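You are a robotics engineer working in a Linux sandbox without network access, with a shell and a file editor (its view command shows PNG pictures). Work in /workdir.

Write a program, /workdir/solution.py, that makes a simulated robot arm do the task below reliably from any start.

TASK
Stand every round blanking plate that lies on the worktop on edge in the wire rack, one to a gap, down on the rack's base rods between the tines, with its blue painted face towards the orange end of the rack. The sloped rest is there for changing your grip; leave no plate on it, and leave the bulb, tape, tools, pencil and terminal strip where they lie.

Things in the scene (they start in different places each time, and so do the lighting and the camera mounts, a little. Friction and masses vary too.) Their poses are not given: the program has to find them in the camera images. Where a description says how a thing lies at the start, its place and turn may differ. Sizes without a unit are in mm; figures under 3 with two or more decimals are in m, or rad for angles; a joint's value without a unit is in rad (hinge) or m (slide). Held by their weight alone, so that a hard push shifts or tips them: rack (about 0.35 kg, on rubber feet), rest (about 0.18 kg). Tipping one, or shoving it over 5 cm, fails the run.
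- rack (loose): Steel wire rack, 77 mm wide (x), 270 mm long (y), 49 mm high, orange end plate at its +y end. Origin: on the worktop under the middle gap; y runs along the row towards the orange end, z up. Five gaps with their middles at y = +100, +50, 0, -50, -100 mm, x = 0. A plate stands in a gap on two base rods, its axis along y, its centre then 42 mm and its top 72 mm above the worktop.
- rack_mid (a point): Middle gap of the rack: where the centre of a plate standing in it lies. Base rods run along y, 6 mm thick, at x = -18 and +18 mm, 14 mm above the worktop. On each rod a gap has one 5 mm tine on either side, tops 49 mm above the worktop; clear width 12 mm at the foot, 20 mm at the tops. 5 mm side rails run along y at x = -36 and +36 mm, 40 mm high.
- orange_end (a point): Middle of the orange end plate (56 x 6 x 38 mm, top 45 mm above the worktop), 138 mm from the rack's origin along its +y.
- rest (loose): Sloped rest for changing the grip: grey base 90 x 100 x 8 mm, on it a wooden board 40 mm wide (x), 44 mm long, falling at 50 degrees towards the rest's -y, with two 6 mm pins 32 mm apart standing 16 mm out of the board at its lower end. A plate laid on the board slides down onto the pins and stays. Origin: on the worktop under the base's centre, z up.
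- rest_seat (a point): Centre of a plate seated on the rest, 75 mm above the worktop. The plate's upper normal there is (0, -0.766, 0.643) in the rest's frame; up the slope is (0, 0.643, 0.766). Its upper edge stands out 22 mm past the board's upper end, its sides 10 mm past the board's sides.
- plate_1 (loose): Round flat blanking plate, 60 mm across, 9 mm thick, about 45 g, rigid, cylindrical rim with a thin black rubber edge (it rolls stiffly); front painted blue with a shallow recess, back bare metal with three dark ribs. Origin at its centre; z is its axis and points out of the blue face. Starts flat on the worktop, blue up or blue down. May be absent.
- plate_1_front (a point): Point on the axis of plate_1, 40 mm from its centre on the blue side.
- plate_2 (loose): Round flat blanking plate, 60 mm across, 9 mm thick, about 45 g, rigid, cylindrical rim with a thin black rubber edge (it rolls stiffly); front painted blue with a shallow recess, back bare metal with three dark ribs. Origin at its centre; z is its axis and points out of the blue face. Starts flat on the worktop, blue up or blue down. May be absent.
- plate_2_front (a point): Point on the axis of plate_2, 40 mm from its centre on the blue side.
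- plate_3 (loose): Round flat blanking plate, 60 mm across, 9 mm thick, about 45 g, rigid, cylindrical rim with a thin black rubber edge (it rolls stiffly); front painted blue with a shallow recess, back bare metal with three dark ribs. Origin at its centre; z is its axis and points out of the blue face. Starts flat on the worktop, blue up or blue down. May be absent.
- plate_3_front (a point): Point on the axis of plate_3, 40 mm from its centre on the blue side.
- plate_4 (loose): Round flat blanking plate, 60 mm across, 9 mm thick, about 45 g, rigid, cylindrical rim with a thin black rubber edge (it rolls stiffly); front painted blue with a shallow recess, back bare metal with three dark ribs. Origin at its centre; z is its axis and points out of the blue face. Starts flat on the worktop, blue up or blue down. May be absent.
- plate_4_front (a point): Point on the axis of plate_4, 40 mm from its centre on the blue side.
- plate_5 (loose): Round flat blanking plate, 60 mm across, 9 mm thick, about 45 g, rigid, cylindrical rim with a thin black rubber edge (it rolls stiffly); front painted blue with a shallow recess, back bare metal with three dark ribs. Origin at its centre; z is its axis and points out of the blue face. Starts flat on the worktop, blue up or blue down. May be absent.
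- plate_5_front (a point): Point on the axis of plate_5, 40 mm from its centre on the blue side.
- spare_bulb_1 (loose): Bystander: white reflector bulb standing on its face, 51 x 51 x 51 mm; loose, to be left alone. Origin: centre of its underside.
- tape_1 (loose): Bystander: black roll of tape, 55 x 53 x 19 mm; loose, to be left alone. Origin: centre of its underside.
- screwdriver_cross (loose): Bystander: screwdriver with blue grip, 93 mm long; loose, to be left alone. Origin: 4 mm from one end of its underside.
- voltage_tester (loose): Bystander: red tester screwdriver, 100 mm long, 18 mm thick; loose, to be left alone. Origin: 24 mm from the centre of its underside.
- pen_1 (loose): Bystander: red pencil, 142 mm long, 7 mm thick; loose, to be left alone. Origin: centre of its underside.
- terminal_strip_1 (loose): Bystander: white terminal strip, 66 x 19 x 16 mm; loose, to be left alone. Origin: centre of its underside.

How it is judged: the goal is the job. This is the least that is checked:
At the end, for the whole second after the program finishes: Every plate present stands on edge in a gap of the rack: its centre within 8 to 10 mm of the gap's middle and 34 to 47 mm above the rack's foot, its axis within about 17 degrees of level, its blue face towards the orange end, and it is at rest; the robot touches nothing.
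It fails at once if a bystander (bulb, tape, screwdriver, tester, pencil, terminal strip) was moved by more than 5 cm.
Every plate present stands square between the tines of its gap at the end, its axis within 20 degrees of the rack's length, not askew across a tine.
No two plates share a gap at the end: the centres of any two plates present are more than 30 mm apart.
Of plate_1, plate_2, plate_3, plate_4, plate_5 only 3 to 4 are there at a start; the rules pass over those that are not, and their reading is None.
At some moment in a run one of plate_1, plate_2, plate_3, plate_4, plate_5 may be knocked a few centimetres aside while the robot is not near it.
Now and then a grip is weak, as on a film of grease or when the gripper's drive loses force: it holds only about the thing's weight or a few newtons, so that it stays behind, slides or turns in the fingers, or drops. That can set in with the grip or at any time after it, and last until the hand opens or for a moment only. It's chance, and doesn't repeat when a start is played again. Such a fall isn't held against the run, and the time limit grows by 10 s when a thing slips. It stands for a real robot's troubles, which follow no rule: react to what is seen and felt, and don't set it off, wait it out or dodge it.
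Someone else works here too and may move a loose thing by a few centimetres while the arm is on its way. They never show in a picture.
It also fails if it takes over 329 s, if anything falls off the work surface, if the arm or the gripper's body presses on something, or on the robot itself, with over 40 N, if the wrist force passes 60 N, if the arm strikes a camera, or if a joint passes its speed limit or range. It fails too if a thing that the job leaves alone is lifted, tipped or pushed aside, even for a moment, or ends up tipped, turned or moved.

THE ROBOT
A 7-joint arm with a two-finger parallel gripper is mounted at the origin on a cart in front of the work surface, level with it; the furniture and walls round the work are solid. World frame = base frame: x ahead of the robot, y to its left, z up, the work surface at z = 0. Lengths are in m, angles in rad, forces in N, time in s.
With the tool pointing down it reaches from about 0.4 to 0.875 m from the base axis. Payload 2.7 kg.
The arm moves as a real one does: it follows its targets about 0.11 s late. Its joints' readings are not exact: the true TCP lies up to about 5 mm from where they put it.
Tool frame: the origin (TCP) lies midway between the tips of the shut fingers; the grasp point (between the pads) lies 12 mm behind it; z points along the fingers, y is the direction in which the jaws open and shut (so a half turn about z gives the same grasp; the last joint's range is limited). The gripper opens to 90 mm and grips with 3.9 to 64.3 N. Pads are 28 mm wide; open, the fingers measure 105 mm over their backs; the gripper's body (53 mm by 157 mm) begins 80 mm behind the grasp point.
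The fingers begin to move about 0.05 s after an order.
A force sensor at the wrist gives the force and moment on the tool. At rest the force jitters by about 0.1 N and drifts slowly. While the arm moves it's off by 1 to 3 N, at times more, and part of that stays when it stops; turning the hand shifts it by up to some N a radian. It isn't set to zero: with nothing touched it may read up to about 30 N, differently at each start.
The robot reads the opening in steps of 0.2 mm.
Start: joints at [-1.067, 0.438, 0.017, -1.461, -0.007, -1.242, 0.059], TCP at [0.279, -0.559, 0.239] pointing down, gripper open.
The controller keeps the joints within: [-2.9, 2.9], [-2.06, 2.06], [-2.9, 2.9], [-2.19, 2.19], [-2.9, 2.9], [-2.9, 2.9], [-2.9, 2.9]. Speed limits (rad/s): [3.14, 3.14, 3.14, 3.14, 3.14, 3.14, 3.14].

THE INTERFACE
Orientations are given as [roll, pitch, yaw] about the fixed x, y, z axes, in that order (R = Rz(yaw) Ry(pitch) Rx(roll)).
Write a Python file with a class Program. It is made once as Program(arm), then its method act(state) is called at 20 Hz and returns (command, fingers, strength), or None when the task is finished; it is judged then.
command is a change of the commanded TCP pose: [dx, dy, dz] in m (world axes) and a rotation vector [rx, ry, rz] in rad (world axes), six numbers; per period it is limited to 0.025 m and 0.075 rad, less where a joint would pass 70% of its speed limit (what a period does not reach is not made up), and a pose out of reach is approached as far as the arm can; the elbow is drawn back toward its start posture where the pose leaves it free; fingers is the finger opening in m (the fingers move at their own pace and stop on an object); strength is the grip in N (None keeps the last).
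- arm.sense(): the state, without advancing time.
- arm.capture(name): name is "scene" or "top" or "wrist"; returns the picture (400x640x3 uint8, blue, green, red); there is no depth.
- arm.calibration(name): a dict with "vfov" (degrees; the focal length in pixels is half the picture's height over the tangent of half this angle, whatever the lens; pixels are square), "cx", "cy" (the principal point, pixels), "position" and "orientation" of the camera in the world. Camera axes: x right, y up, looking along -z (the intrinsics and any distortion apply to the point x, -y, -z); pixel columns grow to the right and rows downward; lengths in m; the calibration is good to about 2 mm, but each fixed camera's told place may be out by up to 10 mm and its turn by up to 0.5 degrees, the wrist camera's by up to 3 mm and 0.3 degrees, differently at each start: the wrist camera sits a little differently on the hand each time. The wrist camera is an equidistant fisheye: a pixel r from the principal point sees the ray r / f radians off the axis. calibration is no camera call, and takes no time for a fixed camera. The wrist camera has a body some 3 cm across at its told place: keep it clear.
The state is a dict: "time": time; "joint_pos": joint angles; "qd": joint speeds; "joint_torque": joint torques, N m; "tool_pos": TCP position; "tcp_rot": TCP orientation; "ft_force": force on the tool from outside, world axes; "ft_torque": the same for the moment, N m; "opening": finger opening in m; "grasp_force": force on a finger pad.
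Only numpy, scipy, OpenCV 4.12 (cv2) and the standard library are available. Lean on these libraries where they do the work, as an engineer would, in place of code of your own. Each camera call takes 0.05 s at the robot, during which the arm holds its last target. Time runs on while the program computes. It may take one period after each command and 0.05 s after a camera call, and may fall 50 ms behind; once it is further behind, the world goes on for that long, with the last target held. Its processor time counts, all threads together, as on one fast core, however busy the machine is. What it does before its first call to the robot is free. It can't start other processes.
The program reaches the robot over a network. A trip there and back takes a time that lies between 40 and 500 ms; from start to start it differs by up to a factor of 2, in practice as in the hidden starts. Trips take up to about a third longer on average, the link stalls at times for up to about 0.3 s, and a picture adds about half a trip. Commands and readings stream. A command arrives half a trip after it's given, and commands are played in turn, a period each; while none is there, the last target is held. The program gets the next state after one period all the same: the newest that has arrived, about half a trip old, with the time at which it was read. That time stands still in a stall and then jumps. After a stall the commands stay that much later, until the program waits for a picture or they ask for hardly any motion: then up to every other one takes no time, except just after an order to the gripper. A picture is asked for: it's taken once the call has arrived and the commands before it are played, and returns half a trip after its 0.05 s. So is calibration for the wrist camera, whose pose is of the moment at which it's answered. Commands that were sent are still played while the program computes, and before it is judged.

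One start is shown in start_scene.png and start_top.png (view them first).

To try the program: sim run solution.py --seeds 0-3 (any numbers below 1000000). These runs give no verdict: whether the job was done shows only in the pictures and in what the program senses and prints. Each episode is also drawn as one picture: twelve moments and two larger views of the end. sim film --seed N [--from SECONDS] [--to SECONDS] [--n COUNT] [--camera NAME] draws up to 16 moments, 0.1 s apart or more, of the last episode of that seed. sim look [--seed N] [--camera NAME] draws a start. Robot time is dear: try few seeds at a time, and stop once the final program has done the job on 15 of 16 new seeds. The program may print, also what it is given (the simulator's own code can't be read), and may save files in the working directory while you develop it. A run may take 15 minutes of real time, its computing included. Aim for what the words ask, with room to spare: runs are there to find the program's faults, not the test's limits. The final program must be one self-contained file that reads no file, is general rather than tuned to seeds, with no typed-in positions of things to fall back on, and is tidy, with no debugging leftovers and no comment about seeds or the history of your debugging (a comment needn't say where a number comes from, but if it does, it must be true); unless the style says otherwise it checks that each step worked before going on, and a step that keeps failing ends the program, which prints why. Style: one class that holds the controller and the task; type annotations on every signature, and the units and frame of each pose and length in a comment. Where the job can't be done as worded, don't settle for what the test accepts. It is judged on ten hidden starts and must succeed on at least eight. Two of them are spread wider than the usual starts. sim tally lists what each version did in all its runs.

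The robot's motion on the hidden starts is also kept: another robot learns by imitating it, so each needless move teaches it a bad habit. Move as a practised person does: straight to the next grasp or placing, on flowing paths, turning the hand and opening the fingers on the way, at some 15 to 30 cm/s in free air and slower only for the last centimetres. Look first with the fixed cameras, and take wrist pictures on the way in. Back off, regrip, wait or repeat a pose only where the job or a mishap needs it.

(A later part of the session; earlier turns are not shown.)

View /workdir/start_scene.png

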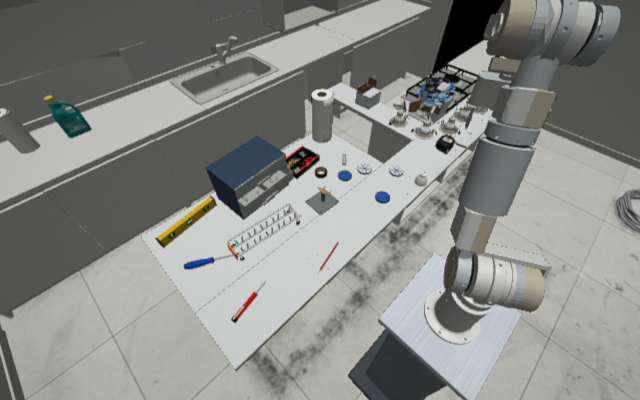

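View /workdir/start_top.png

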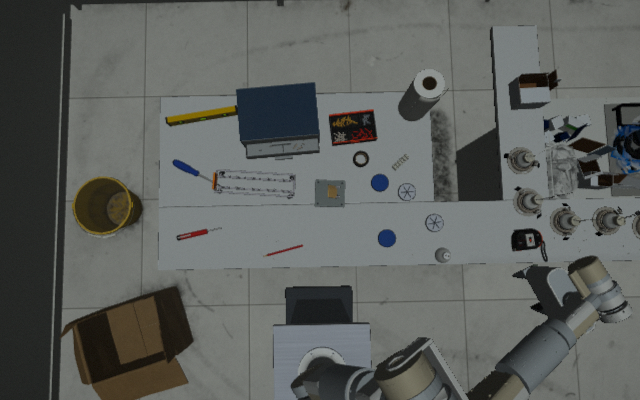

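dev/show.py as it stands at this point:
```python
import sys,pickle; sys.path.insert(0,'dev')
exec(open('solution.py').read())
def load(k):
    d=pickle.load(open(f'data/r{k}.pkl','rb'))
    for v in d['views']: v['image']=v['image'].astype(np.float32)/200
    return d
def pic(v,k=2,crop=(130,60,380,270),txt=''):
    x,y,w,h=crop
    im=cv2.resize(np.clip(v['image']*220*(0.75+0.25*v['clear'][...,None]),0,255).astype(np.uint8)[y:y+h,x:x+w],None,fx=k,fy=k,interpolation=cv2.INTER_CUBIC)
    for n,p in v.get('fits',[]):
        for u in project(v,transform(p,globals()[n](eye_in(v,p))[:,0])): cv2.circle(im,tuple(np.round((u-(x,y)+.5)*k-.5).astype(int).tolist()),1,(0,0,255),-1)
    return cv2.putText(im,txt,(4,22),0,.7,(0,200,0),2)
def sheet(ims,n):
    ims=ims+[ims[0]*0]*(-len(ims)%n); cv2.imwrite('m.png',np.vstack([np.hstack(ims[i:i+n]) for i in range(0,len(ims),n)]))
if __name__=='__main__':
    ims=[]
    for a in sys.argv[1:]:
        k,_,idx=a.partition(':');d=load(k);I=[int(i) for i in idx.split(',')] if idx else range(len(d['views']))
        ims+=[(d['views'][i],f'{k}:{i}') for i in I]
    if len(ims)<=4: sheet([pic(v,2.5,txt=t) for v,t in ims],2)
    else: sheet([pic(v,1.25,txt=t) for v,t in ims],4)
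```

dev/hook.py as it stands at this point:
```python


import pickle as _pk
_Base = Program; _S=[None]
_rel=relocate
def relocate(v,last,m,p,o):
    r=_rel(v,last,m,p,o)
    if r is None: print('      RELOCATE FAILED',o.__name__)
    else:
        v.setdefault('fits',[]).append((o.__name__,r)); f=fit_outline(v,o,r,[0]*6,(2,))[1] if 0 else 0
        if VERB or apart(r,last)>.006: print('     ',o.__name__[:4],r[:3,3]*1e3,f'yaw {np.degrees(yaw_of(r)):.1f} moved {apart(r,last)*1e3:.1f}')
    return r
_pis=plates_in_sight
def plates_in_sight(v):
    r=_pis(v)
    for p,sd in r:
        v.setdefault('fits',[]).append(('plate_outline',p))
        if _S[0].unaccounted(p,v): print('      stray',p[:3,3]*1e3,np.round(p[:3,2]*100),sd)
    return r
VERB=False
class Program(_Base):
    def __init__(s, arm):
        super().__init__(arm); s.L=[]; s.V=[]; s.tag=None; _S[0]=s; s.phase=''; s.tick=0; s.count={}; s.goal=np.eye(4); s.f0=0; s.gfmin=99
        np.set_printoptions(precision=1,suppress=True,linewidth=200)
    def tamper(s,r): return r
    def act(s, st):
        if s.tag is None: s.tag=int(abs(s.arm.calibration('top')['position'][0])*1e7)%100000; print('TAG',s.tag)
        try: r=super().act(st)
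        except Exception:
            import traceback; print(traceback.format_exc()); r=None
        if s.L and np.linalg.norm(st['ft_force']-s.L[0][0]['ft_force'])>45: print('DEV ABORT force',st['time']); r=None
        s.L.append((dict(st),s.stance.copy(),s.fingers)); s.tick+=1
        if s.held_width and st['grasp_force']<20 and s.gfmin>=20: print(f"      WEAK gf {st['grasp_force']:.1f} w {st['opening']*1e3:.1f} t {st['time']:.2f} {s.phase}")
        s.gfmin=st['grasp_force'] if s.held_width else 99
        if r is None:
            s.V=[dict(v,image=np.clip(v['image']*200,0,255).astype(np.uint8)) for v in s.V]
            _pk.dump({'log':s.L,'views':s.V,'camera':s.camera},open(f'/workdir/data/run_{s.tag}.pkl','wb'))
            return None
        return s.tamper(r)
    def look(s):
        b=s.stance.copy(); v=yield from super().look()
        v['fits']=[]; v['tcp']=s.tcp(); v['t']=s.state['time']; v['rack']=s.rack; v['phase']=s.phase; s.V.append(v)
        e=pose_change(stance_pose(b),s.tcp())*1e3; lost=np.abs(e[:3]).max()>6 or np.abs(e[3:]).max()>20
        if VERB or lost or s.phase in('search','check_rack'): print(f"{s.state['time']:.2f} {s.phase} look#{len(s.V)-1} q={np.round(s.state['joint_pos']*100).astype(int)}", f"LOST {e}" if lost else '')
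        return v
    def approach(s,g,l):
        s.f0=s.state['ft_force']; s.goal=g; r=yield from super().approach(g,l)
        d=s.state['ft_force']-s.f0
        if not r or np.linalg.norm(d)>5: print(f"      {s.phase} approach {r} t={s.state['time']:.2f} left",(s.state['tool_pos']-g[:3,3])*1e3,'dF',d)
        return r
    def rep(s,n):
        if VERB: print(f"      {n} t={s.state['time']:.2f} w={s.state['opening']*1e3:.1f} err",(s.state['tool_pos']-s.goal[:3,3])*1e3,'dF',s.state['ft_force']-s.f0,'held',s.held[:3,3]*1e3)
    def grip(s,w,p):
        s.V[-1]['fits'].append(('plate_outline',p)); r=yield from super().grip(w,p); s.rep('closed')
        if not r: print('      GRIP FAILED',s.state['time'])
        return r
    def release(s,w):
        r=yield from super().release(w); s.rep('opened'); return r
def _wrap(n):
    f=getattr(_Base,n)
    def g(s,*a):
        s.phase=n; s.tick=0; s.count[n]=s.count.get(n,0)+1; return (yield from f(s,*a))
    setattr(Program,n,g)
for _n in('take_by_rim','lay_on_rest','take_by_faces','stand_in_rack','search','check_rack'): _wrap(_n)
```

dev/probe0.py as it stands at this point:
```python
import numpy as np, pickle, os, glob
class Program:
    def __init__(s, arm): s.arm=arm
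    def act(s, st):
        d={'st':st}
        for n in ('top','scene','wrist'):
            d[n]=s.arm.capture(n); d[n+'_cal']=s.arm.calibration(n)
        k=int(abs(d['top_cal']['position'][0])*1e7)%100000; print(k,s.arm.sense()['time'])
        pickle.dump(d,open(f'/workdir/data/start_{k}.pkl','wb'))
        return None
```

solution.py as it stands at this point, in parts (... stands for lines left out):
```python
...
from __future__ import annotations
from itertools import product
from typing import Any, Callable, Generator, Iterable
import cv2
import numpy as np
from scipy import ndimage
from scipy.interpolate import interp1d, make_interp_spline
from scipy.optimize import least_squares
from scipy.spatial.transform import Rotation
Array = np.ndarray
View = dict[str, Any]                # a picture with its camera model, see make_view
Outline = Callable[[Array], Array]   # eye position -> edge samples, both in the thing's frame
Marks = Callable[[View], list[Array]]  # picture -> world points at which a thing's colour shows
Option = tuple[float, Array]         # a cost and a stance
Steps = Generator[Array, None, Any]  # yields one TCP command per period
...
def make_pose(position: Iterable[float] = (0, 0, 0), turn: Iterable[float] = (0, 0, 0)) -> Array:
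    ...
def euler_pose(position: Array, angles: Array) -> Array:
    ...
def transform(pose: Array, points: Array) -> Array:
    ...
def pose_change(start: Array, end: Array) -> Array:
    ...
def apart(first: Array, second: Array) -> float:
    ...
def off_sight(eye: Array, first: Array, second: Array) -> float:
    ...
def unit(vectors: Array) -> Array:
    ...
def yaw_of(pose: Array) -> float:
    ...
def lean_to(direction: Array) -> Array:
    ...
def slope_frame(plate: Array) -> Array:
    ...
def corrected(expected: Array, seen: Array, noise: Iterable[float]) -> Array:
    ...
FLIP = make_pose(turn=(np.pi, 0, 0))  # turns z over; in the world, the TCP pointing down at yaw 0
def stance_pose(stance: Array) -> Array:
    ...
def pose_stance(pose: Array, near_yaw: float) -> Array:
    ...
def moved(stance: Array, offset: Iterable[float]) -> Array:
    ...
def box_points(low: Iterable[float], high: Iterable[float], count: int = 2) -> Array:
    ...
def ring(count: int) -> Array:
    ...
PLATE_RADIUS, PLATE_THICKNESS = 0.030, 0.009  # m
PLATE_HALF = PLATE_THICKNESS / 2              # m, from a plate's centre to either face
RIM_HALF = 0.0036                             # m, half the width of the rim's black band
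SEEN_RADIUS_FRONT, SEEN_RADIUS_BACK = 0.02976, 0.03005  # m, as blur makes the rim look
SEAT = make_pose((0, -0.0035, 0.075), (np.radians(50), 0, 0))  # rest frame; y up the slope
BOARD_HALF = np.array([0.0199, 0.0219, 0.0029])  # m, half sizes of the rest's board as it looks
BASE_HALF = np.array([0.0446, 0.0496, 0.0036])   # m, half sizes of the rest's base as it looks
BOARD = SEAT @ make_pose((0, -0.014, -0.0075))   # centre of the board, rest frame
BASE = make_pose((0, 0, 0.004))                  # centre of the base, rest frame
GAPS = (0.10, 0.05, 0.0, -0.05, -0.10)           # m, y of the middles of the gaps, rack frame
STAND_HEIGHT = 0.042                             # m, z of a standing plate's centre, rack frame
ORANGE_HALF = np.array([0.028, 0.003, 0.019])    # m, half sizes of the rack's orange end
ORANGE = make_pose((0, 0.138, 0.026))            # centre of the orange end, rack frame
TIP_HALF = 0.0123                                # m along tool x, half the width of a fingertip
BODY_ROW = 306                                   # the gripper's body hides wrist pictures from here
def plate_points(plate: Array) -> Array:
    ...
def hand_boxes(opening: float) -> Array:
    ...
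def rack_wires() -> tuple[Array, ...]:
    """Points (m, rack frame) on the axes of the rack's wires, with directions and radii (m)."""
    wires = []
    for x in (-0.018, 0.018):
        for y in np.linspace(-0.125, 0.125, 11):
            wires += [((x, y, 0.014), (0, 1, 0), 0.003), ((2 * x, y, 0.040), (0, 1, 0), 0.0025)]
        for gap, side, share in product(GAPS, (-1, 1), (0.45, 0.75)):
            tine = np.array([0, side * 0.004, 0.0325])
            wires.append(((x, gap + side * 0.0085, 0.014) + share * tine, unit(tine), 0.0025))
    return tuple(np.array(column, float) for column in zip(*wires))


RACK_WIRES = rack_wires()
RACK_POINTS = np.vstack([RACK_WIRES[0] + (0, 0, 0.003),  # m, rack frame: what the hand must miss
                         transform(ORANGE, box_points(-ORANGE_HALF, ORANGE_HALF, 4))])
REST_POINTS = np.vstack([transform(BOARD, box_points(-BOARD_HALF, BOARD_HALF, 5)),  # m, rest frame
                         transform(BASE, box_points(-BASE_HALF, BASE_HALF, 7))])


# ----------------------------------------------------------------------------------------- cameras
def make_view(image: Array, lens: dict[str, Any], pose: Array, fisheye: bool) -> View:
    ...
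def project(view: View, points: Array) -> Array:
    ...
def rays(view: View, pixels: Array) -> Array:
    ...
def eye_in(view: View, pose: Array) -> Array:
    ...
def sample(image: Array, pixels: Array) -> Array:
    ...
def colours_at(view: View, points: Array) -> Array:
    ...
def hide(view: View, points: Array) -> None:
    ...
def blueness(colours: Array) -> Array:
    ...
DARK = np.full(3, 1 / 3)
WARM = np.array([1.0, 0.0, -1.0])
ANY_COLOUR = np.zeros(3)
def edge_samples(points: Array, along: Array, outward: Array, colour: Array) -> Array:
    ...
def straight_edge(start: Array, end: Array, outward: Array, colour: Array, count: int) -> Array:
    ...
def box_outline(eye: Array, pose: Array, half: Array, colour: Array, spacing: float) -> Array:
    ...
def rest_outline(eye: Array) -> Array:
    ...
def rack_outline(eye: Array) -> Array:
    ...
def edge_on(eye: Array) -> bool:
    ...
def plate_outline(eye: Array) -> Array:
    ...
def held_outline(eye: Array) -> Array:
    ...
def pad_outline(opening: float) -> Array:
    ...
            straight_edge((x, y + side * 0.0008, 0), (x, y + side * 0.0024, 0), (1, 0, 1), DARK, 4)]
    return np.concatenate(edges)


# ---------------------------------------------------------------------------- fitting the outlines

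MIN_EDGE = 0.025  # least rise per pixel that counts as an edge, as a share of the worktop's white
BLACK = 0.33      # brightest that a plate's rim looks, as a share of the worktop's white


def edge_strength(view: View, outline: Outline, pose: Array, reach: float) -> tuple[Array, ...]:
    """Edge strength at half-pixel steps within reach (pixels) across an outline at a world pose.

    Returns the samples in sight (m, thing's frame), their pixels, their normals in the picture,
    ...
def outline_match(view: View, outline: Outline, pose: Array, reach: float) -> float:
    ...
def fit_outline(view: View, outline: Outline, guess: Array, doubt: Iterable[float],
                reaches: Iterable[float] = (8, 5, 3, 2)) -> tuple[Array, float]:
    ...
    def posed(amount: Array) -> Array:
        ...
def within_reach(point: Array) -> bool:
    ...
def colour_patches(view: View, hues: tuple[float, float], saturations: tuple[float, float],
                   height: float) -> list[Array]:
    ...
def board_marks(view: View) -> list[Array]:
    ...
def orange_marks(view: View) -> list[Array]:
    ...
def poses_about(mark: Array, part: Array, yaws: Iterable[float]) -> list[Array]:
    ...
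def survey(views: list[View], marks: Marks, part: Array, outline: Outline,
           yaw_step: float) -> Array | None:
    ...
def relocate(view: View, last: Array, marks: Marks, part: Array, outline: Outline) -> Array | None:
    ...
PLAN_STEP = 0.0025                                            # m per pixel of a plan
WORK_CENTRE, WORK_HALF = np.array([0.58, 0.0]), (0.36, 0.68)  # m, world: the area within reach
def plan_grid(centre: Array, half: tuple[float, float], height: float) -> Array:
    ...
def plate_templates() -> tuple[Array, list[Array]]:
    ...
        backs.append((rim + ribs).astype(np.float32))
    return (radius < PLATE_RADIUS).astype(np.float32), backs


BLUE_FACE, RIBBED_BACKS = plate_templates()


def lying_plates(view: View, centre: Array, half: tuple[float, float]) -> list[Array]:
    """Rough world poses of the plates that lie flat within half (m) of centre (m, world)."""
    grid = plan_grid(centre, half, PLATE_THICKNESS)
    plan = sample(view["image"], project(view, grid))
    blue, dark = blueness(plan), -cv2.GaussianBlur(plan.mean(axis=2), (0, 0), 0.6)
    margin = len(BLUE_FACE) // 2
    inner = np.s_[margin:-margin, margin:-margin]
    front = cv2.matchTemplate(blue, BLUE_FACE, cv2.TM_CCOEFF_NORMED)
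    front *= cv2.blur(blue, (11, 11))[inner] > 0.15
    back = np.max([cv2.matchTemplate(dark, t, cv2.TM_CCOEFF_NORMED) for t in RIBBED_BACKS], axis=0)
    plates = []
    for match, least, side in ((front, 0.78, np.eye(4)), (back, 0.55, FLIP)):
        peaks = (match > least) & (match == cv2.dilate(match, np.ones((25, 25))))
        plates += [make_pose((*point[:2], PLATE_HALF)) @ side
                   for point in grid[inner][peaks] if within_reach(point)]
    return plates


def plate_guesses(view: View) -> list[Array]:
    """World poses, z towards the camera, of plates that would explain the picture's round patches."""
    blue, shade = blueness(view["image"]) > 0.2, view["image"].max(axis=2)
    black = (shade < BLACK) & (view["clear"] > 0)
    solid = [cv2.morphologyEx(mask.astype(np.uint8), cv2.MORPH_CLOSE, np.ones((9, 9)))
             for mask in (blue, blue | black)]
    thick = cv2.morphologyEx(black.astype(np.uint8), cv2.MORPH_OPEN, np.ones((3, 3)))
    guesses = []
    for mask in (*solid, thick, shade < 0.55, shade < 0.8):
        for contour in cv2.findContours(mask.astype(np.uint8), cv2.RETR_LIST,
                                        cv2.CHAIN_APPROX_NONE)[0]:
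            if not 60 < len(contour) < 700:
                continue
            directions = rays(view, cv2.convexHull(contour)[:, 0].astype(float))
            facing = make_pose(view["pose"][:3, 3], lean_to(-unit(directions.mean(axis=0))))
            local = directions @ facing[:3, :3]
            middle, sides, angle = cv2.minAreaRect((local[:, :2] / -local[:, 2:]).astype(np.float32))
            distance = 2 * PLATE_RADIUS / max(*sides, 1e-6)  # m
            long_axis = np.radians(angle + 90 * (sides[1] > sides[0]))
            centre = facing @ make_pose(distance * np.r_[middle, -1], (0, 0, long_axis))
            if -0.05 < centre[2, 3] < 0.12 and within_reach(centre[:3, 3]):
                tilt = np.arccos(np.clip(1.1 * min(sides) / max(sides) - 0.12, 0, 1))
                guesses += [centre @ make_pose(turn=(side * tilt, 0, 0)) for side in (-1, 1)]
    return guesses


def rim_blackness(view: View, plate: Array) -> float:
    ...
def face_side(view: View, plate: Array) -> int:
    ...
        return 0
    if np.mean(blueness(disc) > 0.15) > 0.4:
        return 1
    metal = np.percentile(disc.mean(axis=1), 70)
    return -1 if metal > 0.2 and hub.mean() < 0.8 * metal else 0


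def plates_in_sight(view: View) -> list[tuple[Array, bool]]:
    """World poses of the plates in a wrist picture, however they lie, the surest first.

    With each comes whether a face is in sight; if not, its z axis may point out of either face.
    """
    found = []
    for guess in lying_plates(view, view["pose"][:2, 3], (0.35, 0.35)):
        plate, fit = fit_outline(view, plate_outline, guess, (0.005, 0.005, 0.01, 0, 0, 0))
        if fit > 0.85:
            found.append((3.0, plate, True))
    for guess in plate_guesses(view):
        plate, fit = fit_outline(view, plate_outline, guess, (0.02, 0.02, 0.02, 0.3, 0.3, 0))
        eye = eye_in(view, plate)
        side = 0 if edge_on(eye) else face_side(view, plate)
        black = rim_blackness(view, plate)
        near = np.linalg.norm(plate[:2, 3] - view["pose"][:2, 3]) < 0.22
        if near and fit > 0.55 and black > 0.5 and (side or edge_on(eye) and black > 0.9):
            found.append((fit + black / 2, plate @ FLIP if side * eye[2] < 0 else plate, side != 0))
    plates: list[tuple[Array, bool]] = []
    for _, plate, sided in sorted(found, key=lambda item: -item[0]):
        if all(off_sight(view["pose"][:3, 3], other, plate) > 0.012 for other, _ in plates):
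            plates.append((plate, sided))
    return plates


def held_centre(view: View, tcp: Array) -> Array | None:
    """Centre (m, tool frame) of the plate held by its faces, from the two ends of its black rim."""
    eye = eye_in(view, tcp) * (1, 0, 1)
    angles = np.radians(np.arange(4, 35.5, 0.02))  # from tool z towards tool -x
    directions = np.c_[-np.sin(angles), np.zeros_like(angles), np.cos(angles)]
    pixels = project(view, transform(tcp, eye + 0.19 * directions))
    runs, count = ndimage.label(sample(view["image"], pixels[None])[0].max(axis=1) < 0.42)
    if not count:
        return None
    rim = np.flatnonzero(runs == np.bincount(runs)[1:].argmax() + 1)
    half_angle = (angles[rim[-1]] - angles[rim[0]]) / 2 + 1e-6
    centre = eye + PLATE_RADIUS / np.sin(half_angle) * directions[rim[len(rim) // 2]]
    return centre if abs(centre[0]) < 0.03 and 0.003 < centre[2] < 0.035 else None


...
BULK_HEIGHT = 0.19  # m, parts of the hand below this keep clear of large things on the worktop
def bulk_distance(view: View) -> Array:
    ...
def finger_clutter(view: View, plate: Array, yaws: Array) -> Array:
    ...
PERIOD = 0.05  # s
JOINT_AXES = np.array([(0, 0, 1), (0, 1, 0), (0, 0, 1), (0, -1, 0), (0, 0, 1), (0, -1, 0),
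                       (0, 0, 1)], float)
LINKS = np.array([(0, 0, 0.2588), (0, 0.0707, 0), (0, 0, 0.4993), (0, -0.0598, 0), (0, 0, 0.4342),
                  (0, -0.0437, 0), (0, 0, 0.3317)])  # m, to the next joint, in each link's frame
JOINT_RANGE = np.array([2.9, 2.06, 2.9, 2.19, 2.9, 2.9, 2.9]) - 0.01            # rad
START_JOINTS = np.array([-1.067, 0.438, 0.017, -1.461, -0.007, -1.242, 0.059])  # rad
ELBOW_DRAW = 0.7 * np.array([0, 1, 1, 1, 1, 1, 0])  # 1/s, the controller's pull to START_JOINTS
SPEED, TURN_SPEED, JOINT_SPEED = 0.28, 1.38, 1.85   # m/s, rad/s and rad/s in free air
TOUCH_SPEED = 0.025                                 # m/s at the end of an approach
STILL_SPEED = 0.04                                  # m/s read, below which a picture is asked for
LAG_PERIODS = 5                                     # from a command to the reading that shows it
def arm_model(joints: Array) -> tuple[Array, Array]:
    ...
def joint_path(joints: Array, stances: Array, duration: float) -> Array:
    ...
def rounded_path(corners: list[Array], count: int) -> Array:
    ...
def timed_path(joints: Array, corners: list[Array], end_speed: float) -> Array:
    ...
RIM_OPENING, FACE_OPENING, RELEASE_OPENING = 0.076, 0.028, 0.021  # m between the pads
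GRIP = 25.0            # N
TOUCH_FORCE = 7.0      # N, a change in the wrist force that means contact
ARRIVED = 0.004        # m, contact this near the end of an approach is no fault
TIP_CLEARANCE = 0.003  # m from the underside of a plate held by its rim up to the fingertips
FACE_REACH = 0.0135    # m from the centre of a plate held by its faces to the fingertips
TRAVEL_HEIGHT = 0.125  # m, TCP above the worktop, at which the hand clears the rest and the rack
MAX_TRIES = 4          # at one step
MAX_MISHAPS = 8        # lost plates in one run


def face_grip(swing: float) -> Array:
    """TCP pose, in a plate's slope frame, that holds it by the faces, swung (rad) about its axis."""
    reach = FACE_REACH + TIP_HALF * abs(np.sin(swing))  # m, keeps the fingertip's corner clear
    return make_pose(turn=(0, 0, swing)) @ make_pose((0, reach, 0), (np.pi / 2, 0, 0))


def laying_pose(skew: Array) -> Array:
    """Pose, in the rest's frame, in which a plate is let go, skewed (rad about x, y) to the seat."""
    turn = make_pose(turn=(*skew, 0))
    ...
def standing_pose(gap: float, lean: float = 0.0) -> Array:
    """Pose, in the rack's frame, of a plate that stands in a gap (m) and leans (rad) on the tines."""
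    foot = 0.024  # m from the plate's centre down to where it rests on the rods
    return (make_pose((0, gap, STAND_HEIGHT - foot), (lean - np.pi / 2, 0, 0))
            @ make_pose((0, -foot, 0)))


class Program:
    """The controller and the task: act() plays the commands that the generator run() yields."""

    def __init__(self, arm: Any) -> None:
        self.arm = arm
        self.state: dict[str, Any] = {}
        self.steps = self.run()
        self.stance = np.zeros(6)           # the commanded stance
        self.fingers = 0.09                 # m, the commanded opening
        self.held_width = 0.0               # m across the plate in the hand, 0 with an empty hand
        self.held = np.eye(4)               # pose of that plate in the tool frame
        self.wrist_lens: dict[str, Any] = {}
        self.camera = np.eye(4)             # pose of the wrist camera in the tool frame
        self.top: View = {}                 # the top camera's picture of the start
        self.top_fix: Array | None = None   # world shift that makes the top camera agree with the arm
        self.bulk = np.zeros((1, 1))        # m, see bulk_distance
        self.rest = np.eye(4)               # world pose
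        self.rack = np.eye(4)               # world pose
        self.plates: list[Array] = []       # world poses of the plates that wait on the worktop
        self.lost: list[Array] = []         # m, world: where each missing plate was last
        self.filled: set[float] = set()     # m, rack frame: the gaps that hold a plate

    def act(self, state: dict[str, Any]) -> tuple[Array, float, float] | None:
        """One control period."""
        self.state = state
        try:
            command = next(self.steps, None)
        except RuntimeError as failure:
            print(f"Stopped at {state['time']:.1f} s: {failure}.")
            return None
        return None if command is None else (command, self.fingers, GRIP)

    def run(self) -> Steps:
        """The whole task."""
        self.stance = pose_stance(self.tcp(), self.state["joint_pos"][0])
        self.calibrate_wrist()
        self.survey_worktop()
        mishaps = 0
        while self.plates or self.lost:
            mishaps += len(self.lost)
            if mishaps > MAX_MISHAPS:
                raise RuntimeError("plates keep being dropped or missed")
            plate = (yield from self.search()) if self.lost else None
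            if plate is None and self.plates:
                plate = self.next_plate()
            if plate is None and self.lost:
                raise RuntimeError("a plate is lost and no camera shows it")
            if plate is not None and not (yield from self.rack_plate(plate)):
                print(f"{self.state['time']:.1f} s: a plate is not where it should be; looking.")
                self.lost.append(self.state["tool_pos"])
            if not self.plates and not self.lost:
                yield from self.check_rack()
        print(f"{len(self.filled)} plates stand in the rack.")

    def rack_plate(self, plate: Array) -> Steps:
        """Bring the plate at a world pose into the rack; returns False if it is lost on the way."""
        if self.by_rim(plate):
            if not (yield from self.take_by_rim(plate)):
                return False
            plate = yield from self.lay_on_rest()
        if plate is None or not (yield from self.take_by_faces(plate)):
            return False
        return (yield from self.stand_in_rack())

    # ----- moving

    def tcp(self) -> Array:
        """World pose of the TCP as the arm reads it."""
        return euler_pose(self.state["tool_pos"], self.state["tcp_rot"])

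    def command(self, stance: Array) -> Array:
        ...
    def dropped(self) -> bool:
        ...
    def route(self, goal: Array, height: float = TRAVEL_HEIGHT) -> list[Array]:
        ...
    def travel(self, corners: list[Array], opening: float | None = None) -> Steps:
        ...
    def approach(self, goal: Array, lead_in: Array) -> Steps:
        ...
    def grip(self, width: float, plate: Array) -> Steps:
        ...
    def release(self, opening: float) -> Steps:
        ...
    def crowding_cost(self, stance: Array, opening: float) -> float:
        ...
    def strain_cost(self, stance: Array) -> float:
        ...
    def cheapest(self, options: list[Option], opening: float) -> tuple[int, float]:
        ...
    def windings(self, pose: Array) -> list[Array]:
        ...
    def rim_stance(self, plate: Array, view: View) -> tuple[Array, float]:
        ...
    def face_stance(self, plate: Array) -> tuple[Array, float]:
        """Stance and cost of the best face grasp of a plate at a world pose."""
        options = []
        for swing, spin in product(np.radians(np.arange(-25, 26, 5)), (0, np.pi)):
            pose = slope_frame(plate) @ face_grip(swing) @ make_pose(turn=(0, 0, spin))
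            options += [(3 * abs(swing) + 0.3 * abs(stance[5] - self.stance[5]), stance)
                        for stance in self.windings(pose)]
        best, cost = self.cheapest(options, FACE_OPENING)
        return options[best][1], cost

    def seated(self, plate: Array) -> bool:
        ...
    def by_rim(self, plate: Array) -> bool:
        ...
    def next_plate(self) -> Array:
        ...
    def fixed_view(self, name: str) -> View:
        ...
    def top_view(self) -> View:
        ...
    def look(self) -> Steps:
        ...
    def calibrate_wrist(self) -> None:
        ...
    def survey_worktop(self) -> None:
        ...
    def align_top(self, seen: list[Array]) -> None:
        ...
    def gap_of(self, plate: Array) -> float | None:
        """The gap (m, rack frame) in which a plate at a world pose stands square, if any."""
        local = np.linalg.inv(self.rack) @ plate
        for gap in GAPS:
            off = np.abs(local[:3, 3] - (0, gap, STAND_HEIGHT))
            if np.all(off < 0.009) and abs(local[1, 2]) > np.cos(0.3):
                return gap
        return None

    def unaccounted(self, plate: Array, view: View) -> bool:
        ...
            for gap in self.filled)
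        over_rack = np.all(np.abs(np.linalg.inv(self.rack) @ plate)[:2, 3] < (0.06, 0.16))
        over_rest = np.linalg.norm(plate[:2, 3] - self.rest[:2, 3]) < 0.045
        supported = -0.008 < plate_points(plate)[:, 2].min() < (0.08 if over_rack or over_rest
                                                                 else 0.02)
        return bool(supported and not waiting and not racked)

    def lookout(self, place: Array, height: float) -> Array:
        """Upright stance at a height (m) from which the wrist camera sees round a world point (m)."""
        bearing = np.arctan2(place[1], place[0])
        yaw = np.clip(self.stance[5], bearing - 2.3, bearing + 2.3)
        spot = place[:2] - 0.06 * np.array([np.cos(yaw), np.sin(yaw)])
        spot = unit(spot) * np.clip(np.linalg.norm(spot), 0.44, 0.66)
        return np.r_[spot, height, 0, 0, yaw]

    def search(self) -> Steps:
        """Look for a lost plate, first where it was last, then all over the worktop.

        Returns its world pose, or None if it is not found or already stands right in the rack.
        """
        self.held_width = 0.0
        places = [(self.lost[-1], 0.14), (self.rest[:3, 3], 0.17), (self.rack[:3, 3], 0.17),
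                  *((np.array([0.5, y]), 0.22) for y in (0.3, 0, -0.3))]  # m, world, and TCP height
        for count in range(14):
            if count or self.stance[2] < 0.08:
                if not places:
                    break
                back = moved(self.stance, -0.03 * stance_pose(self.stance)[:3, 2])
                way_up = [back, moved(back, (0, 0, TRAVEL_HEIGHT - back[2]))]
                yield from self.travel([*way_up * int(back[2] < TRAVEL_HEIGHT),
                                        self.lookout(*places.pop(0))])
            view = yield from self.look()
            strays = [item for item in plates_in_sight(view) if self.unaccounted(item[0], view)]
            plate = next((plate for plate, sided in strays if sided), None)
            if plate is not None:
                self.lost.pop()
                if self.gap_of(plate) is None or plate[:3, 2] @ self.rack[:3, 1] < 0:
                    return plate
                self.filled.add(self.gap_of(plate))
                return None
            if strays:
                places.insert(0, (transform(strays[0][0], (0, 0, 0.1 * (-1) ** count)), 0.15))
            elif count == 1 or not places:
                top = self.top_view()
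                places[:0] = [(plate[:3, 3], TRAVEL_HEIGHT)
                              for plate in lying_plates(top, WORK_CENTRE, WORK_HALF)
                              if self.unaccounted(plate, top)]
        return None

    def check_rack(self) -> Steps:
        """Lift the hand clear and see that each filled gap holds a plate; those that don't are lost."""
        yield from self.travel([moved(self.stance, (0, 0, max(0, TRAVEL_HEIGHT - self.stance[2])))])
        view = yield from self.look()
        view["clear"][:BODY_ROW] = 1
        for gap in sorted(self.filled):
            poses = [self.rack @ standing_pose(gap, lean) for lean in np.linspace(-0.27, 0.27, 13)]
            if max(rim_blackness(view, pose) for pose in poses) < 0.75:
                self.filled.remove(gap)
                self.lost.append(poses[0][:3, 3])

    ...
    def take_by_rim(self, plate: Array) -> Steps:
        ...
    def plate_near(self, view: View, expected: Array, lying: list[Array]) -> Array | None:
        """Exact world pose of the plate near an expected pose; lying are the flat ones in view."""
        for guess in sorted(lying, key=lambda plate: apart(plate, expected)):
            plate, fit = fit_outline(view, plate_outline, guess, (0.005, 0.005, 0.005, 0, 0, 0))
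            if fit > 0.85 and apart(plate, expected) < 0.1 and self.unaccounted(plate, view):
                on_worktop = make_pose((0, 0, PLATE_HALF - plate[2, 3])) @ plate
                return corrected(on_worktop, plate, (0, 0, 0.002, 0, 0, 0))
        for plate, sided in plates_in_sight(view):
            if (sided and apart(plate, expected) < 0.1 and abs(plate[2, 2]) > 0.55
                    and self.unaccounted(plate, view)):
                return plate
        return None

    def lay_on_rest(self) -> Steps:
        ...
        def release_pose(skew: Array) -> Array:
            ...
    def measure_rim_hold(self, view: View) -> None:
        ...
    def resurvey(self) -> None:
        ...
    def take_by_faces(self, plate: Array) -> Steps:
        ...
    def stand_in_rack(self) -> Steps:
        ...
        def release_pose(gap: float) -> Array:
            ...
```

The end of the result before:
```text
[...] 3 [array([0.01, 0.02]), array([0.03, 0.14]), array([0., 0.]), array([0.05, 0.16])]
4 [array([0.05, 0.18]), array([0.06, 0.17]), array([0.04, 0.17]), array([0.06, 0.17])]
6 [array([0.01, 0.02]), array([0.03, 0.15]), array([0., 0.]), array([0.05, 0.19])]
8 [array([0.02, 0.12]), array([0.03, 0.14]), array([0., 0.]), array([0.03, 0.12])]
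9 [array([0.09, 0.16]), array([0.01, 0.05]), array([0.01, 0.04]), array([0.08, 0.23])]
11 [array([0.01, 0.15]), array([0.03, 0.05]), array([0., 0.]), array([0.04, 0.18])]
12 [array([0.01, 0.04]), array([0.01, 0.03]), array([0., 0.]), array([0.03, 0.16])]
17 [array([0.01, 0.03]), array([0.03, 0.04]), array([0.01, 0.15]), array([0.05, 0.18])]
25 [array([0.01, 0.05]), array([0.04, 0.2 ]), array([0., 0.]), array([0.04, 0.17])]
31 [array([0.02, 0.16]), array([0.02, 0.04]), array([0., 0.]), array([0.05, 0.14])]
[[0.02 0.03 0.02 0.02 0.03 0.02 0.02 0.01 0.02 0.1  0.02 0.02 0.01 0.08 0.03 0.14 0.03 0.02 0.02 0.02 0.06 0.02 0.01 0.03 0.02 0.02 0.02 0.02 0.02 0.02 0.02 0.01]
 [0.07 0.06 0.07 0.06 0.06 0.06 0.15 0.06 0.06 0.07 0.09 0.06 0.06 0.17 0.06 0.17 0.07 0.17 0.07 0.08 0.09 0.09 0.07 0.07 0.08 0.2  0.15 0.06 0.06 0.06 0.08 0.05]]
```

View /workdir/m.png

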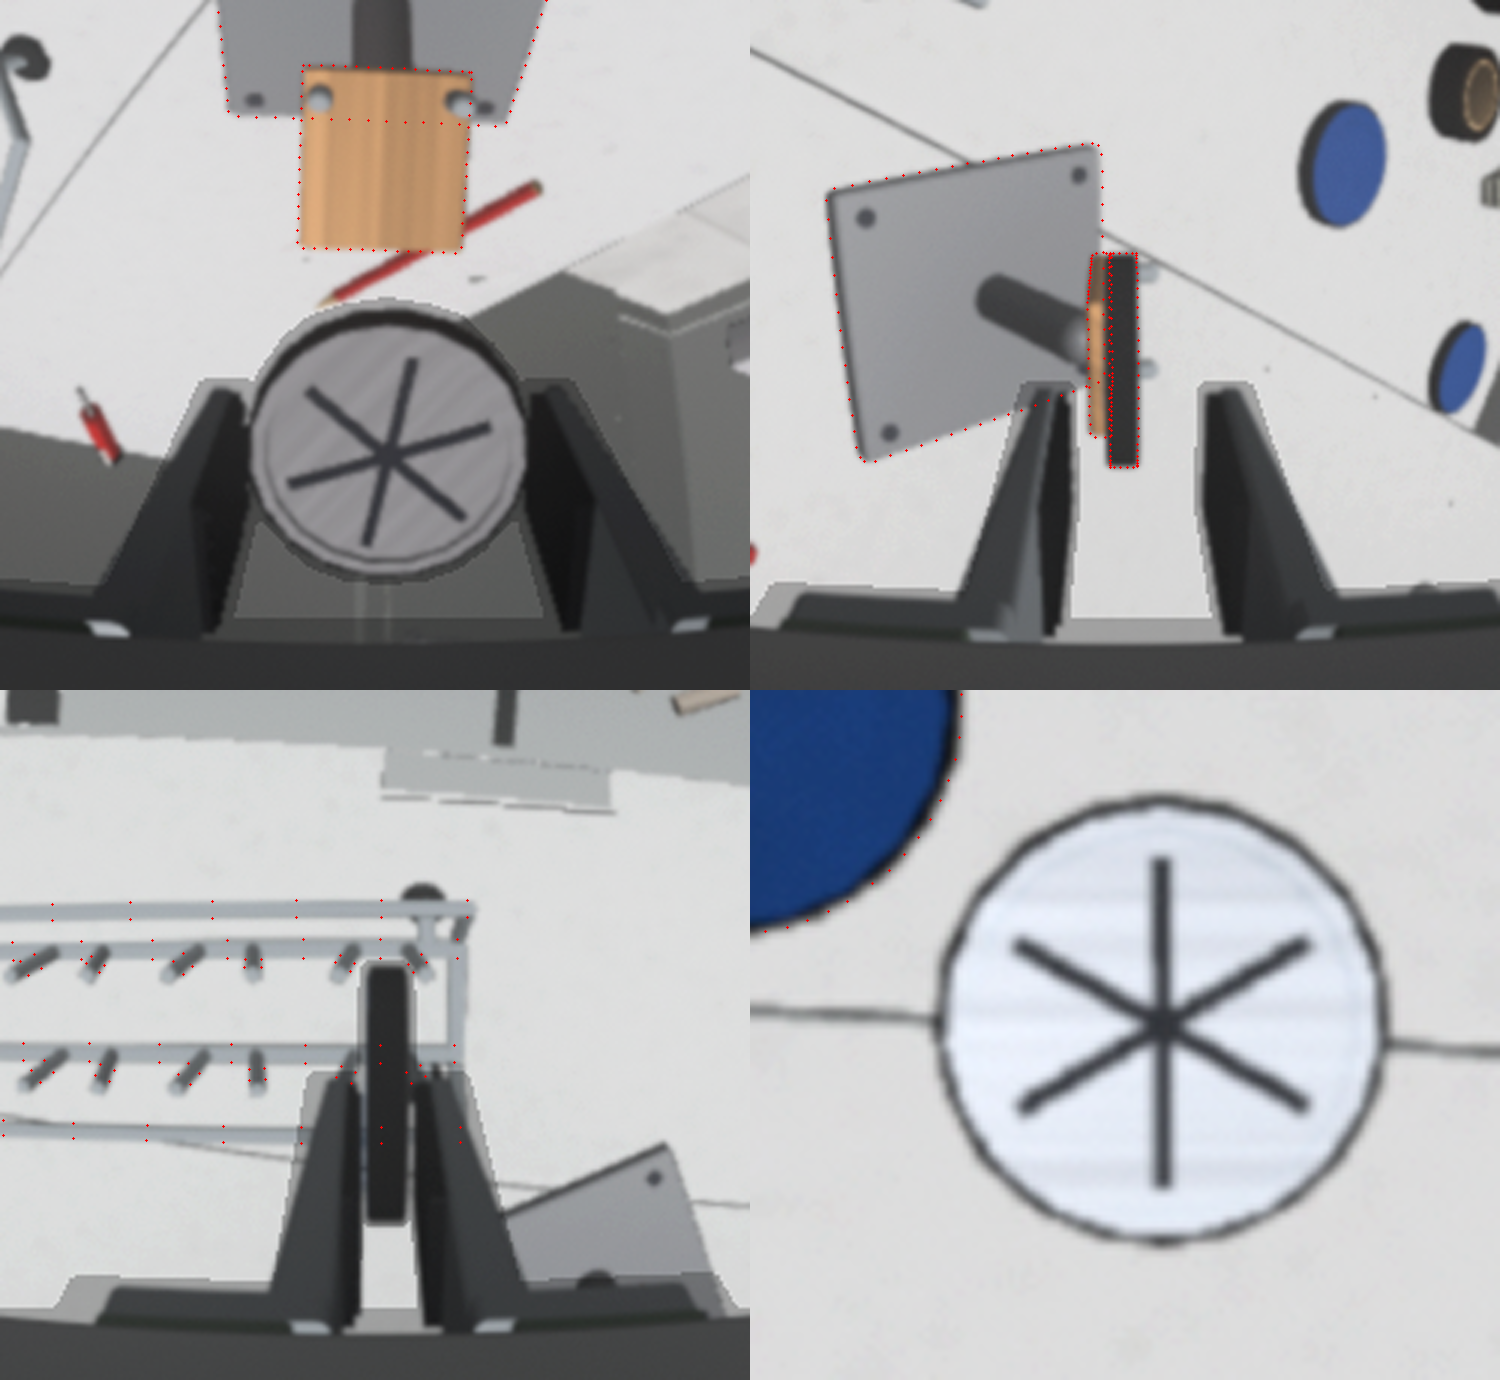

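```bash
cd /workdir; python3 - <<'E'
s=open('solution.py').read()
def rep(a,b):
    global s
    assert s.count(a)==1,(s.count(a),a); s=s.replace(a,b)
rep('''    plan = sample(view["image"], project(view, grid))
    blue, dark = blueness(plan), -cv2.GaussianBlur(plan.mean(axis=2), (0, 0), 0.6)
''','''    image = cv2.GaussianBlur(view["image"], (0, 0), 1.0) if view["fisheye"] else view["image"]
    plan = sample(image, project(view, grid))
    blue = blueness(plan)
    lines = cv2.morphologyEx(plan.mean(axis=2), cv2.MORPH_BLACKHAT, np.ones((5, 5)))
    lines = cv2.GaussianBlur(lines, (0, 0), 0.6)
''')
rep('''    back = np.max([cv2.matchTemplate(dark, t, cv2.TM_CCOEFF_NORMED) for t in RIBBED_BACKS], axis=0)
''','''    back = np.max([cv2.matchTemplate(lines, t, cv2.TM_CCOEFF_NORMED) for t in RIBBED_BACKS], axis=0)
    back *= cv2.blur(lines, (11, 11))[inner] > 0.03
''')
rep("BLACK = 0.33      #","BLACK = 0.5       #")
a=s.index("    blue, shade = blueness");b=s.index("        for contour in cv2.findContours(mask")
s=s[:a]+'''    blue, shade = blueness(view["image"]) > 0.15, view["image"].max(axis=2)
    clear = view["clear"] > 0
    dark = [(shade < level) & clear for level in (0.25, 0.42)]
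    thick = [cv2.morphologyEx(mask.astype(np.uint8), cv2.MORPH_OPEN, np.ones((4, 4))) for mask in dark]
    solid = [cv2.morphologyEx(mask.astype(np.uint8), cv2.MORPH_CLOSE, np.ones((9, 9)))
             for mask in (blue & clear, blue & clear | dark[0])]
    guesses = []
    for mask in (*solid, *thick, shade < 0.58, shade < 0.8):
'''+s[b:]
rep('''def plates_in_sight(view: View) -> list[tuple[Array, bool]]:
    """World poses of the plates in a wrist picture, however they lie, the surest first.

    With each comes whether a face is in sight; if not, its z axis may point out of either face.
''','''def plates_in_sight(view: View, likely: list[Array]) -> list[tuple[Array, bool]]:
    """World poses of the plates in a wrist picture, however they lie, the surest first.

    likely are world poses worth trying. With each plate comes whether a face is in sight; if not,
    its z axis may point out of either face.
''')
rep('''    for guess in plate_guesses(view):
''','''    for guess in likely + plate_guesses(view):
        if (np.linalg.norm(guess[:2, 3] - view["pose"][:2, 3]) > 0.22
                or len(colours_at(view, plate_points(guess))) < 26):
            continue
''')
rep('''        near = np.linalg.norm(plate[:2, 3] - view["pose"][:2, 3]) < 0.22
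        if near and fit > 0.55''','''        if fit > 0.55''')
rep('''    runs, count = ndimage.label(sample(view["image"], pixels[None])[0].max(axis=1) < 0.42)
''','''    shade = sample(view["image"], pixels[None])[0].max(axis=1)
    runs, count = ndimage.label(shade < (np.percentile(shade, 30) + 0.75) / 2)
''')
rep("product(GAPS, (-1, 1), (0.45, 0.75))","product(GAPS, (-1, 1), (0.45, 0.85))")
rep("RACK_WIRES[0] + (0, 0, 0.003),","RACK_WIRES[0] + (0, 0, 0.005),")
# one place that lists the plates that are unaccounted for
rep('''    def lookout(''','''    def strays(self, view: View, likely: list[Array]) -> list[tuple[Array, bool]]:
        """plates_in_sight, without the plates that are accounted for."""
        hide(view, transform(self.rack @ ORANGE, box_points(-ORANGE_HALF, ORANGE_HALF)))
        for gap in self.filled:
            hide(view, np.vstack([plate_points(self.rack @ standing_pose(gap, lean))
                                  for lean in (-0.1, 0.1)]))
        return [item for item in plates_in_sight(view, likely) if self.unaccounted(item[0], view)]

    def lookout(''')
a=s.index("    def search");b=s.index("    def check_rack")
s=s[:a]+'''    def search(self) -> Steps:
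        """Look for a lost plate where it was last, then all over: its world pose, or None."""
        self.held_width = 0.0
        places = [(self.lost[-1], 0.14), (self.rest[:3, 3], 0.17), (self.rack[:3, 3], 0.17),
                  *((np.array([0.5, y]), 0.22) for y in (0.3, 0, -0.3))]  # m: world point, TCP height
        likely = [self.rest @ SEAT, *(self.rack @ standing_pose(gap, lean) for gap in GAPS
                                      for lean in (-0.15, 0.15) if gap not in self.filled)]
        for count in range(MAX_LOOKOUTS):
            if count or self.stance[2] < 0.08:
                back = moved(self.stance, -0.03 * stance_pose(self.stance)[:3, 2])
                way_up = [back, moved(back, (0, 0, TRAVEL_HEIGHT - back[2]))]
                yield from self.travel([*way_up * int(back[2] < TRAVEL_HEIGHT),
                                        self.lookout(*places.pop(0))])
            strays = self.strays((yield from self.look()), likely)
            for plate, sided in strays:
                if sided:
                    self.lost.pop()
                    return plate
            if strays:
                places.insert(0, (transform(strays[0][0], (0, 0, 0.1 * (-1) ** count)), 0.15))
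            elif count == 1 or not places:
                top = self.top_view()
                places[:0] = [(plate[:3, 3], TRAVEL_HEIGHT)
                              for plate in lying_plates(top, WORK_CENTRE, WORK_HALF)
                              if self.unaccounted(plate, top)]
            if not places:
                break
        return None

'''+s[b:]
rep("MAX_MISHAPS = 8 ","MAX_LOOKOUTS = 12      # in one search\nMAX_MISHAPS = 8 ")
rep('''        for plate, sided in plates_in_sight(view):
            if (sided and apart(plate, expected) < 0.1 and abs(plate[2, 2]) > 0.55
                    and self.unaccounted(plate, view)):
''','''        for plate, sided in self.strays(view, [expected]):
            if sided and apart(plate, expected) < 0.1 and abs(plate[2, 2]) > 0.55:
''')
a=s.index("        mishaps = 0\n");b=s.index("    # ----- moving")
s=s[:a]+'''        mishaps = 0
        while self.plates or self.lost:
            plate = (yield from self.search()) if self.lost else None
            if plate is None and not self.plates:
                raise RuntimeError("a plate is lost and no camera shows it")
            if not (yield from self.rack_plate(self.next_plate() if plate is None else plate)):
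                self.lost.append(self.state["tool_pos"])
            if not self.plates and not self.lost:
                yield from self.check_rack()
            if self.lost:
                print(f"{self.state['time']:.1f} s: a plate is not where it should be.")
                mishaps += 1
            if mishaps > MAX_MISHAPS:
                raise RuntimeError("plates keep being dropped or missed")
        print(f"{len(self.filled)} plates stand in the rack.")

    def rack_plate(self, plate: Array) -> Steps:
        """Bring the plate at a world pose into the rack; returns False if it is lost on the way."""
        gap = self.gap_of(plate)
        if gap is not None:
            self.filled.add(gap)
            return True
        if self.by_rim(plate):
            if not (yield from self.take_by_rim(plate)):
                return False
            plate = yield from self.lay_on_rest()
        if plate is None or not (yield from self.take_by_faces(plate)):
            return False
        return (yield from self.stand_in_rack())

'''+s[b:]
rep('''in which a plate at a world pose stands square, if any."""''','''in which a plate at a world pose stands as it should, if any."""''')
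rep("and abs(local[1, 2]) > np.cos(0.3):","and local[1, 2] > np.cos(0.3):")
rep('''def face_grip(swing: float) -> Array:
    """TCP pose, in a plate's slope frame, that holds it by the faces, swung (rad) about its axis."""
    reach = FACE_REACH + TIP_HALF * abs(np.sin(swing))  # m, keeps the fingertip's corner clear
''','''def face_grip(swing: float, shyness: float) -> Array:
    """TCP pose, in a plate's slope frame, that holds it by the faces.

    The hand is swung (rad) about the plate's axis and kept back from it by shyness (m).
    """
    reach = FACE_REACH + shyness + TIP_HALF * abs(np.sin(swing))  # m, to the fingertips' middle
''')
rep('''        for swing, spin in product(np.radians(np.arange(-25, 26, 5)), (0, np.pi)):
            pose = slope_frame(plate) @ face_grip(swing) @ make_pose(turn=(0, 0, spin))
            options += [(3 * abs(swing) + 0.3 * abs(stance[5] - self.stance[5]), stance)
                        for stance in self.windings(pose)]
''','''        grips = [(swing, 0.0) for swing in np.radians(np.arange(-25, 26, 5))] + [(0.0, 0.008)]
        for (swing, shyness), spin in product(grips, (0, np.pi)):
            pose = slope_frame(plate) @ face_grip(swing, shyness) @ make_pose(turn=(0, 0, spin))
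            cost = 3 * abs(swing) + 100 * shyness
            options += [(cost + 0.3 * abs(stance[5] - self.stance[5]), stance)
                        for stance in self.windings(pose)]
''')
rep('''            if fit > 0.85 and apart(plate, expected)''','''            if fit > 0.8 and apart(plate, expected)''')
open('solution.py','w').write(s)
s=open('dev/hook.py').read()
s=s.replace("def plates_in_sight(v):\n    r=_pis(v)","def plates_in_sight(v,l):\n    r=_pis(v,l)").replace("v['phase']=s.phase;","v['phase']=s.phase; v['filled']=set(s.filled); v['rest']=s.rest; v['plates']=list(s.plates);")
open('dev/hook.py','w').write(s)
E
cat > dev/t3.py <<'E'
import sys,time; sys.path.insert(0,'dev')
import show
from show import *
np.set_printoptions(precision=2,suppress=True,linewidth=220)
src=open('solution.py').read().replace("        peaks = (match > least)","        DBG.append(np.sort(match[(match>.3)&(match == cv2.dilate(match, np.ones((25, 25))))])[::-1][:5])\n        peaks = (match > least)")
G={'DBG':[]};exec(src,G)
for k in range(32):
    d=pickle.load(open(f'data/start_{k}.pkl','rb'))
    V=[make_view(d[n],d[n+'_cal'],euler_pose(d[n+'_cal']['position'],d[n+'_cal']['orientation']),False) for n in('top','scene')]
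    t=time.time();n=len(G['lying_plates'](V[0],WORK_CENTRE,WORK_HALF));r=survey(V,board_marks,BOARD,rest_outline,np.radians(8));ra=survey(V[:1],orange_marks,ORANGE,rack_outline,np.radians(4));t=time.time()-t
    tw=min(board_marks(V[1]),key=lambda p:np.linalg.norm(p-(r@BOARD)[:3,3]))
    m=[np.mean([outline_match(v,rest_outline,poses_about(p,BOARD,[yaw_of(r)+a])[0],1) for v,p in zip(V,[(r@BOARD)[:3,3],tw])]) for a in np.arange(4)*np.pi/2]
    print(k,n,*G['DBG'][-2:],round(np.degrees(yaw_of(r))),np.array(m),round(np.degrees(yaw_of(ra))),round(t,2))
for i in (6,12):
    v=load(12)['views'][i];G['lying_plates'](v,v['pose'][:2,3],(.3,.3));print(*G['DBG'][-2:])
E
python3 dev/t3.py
```

```text
0 3 [0.94 0.94 0.5  0.48 0.46] [0.83 0.35 0.34 0.33 0.32] 20 [0.98 0.61 0.62 0.64] -12 0.44
1 4 [0.93 0.93 0.92 0.5  0.47] [0.66 0.34 0.32 0.32 0.32] 12 [0.99 0.62 0.64 0.64] 12 0.52
2 3 [0.93 0.93 0.52 0.48 0.47] [0.68 0.35 0.33 0.32 0.32] -20 [0.97 0.64 0.59 0.65] -12 0.47
3 4 [0.94 0.94 0.94 0.5  0.48] [0.73 0.35 0.33 0.33 0.33] 4 [0.98 0.65 0.62 0.64] 4 0.49
4 4 [0.92 0.92 0.49 0.48 0.47] [0.82 0.74 0.33 0.33 0.32] -4 [0.97 0.63 0.63 0.64] -12 0.44
5 3 [0.93 0.93 0.5  0.47 0.47] [0.75 0.37 0.33 0.33 0.33] 4 [0.96 0.62 0.62 0.65] -8 0.6
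6 4 [0.93 0.93 0.5  0.48 0.45] [0.76 0.76 0.38 0.34 0.34] 20 [0.97 0.66 0.65 0.64] -4 0.29
7 3 [0.94 0.94 0.49 0.47 0.45] [0.72 0.36 0.33 0.33 0.32] 28 [0.98 0.65 0.64 0.64] -8 0.39
8 3 [0.93 0.93 0.93 0.5  0.48] [0.33 0.33 0.33 0.33 0.33] 20 [0.97 0.65 0.63 0.66] 8 0.61
9 3 [0.93 0.93 0.5  0.48 0.48] [0.69 0.36 0.33 0.33 0.33] 36 [0.95 0.63 0.63 0.61] 8 0.34
10 4 [0.94 0.93 0.47 0.47 0.43] [0.8  0.72 0.35 0.34 0.33] 12 [0.96 0.64 0.61 0.59] -12 0.29
11 3 [0.94 0.93 0.93 0.49 0.47] [0.35 0.33 0.33 0.33 0.32] -44 [0.97 0.66 0.67 0.72] -16 0.35
12 4 [0.92 0.92 0.92 0.48 0.48] [0.83 0.36 0.34 0.34 0.34] 4 [0.97 0.61 0.63 0.65] -8 0.29
13 4 [0.94 0.93 0.93 0.49 0.48] [0.78 0.35 0.33 0.33 0.33] -28 [0.97 0.65 0.67 0.71] -8 0.3
14 4 [0.94 0.94 0.93 0.49 0.49] [0.73 0.34 0.34 0.34 0.33] -12 [0.98 0.59 0.59 0.65] 12 0.4
15 3 [0.93 0.49 0.47 0.45 0.41] [0.74 0.71 0.36 0.35 0.34] -12 [0.95 0.6  0.59 0.65] -12 0.3
16 4 [0.94 0.94 0.93 0.5  0.48] [0.71 0.34 0.34 0.32 0.32] 20 [0.98 0.63 0.63 0.65] -4 0.39
17 4 [0.93 0.93 0.48 0.48 0.41] [0.74 0.69 0.36 0.35 0.32] -4 [0.97 0.55 0.61 0.61] -4 0.35
18 4 [0.92 0.92 0.49 0.48 0.45] [0.71 0.68 0.36 0.33 0.33] 28 [0.96 0.62 0.63 0.61] -12 0.4
19 4 [0.93 0.93 0.92 0.49 0.47] [0.76 0.41 0.33 0.33 0.32] 12 [0.97 0.59 0.6  0.58] -12 0.36
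20 3 [0.94 0.93 0.49 0.45 0.44] [0.77 0.34 0.33 0.33 0.33] 36 [0.7  0.51 0.55 0.54] 0 0.61
21 3 [0.94 0.93 0.49 0.47 0.44] [0.73 0.35 0.34 0.33 0.32] -4 [0.97 0.64 0.62 0.67] -12 0.29
22 3 [0.93 0.93 0.93 0.51 0.5 ] [0.33 0.33 0.33 0.33 0.32] 4 [0.97 0.61 0.62 0.63] 4 0.55
23 4 [0.94 0.93 0.5  0.48 0.47] [0.86 0.78 0.35 0.33 0.33] -44 [0.96 0.62 0.62 0.7 ] -12 0.57
24 4 [0.92 0.92 0.5  0.46 0.44] [0.82 0.81 0.34 0.34 0.34] -4 [0.95 0.64 0.64 0.67] 0 0.29
25 4 [0.93 0.93 0.93 0.5  0.48] [0.7  0.35 0.34 0.33 0.33] 20 [0.97 0.64 0.64 0.66] -4 0.3
26 4 [0.93 0.93 0.51 0.46 0.46] [0.74 0.72 0.37 0.34 0.33] -12 [0.97 0.61 0.6  0.66] 4 0.41
27 3 [0.93 0.93 0.5  0.48 0.48] [0.69 0.35 0.35 0.34 0.34] -20 [0.98 0.61 0.63 0.69] -4 0.53
28 4 [0.93 0.93 0.92 0.5  0.48] [0.81 0.37 0.37 0.34 0.34] 28 [0.98 0.64 0.64 0.65] -12 0.25
29 3 [0.92 0.92 0.5  0.48 0.45] [0.75 0.34 0.33 0.33 0.33] -12 [0.97 0.59 0.59 0.64] -8 0.47
30 3 [0.93 0.93 0.49 0.48 0.39] [0.68 0.37 0.36 0.35 0.34] -28 [0.98 0.6  0.6  0.65] 4 0.47
31 3 [0.93 0.5  0.5  0.48 0.39] [0.73 0.67 0.35 0.33 0.33] -52 [0.96 0.68 0.65 0.69] 0 0.48
[0.95 0.55] [0.77 0.34 0.33 0.32 0.31]
[0.95 0.95] [0.75 0.33 0.32 0.31 0.31]
```

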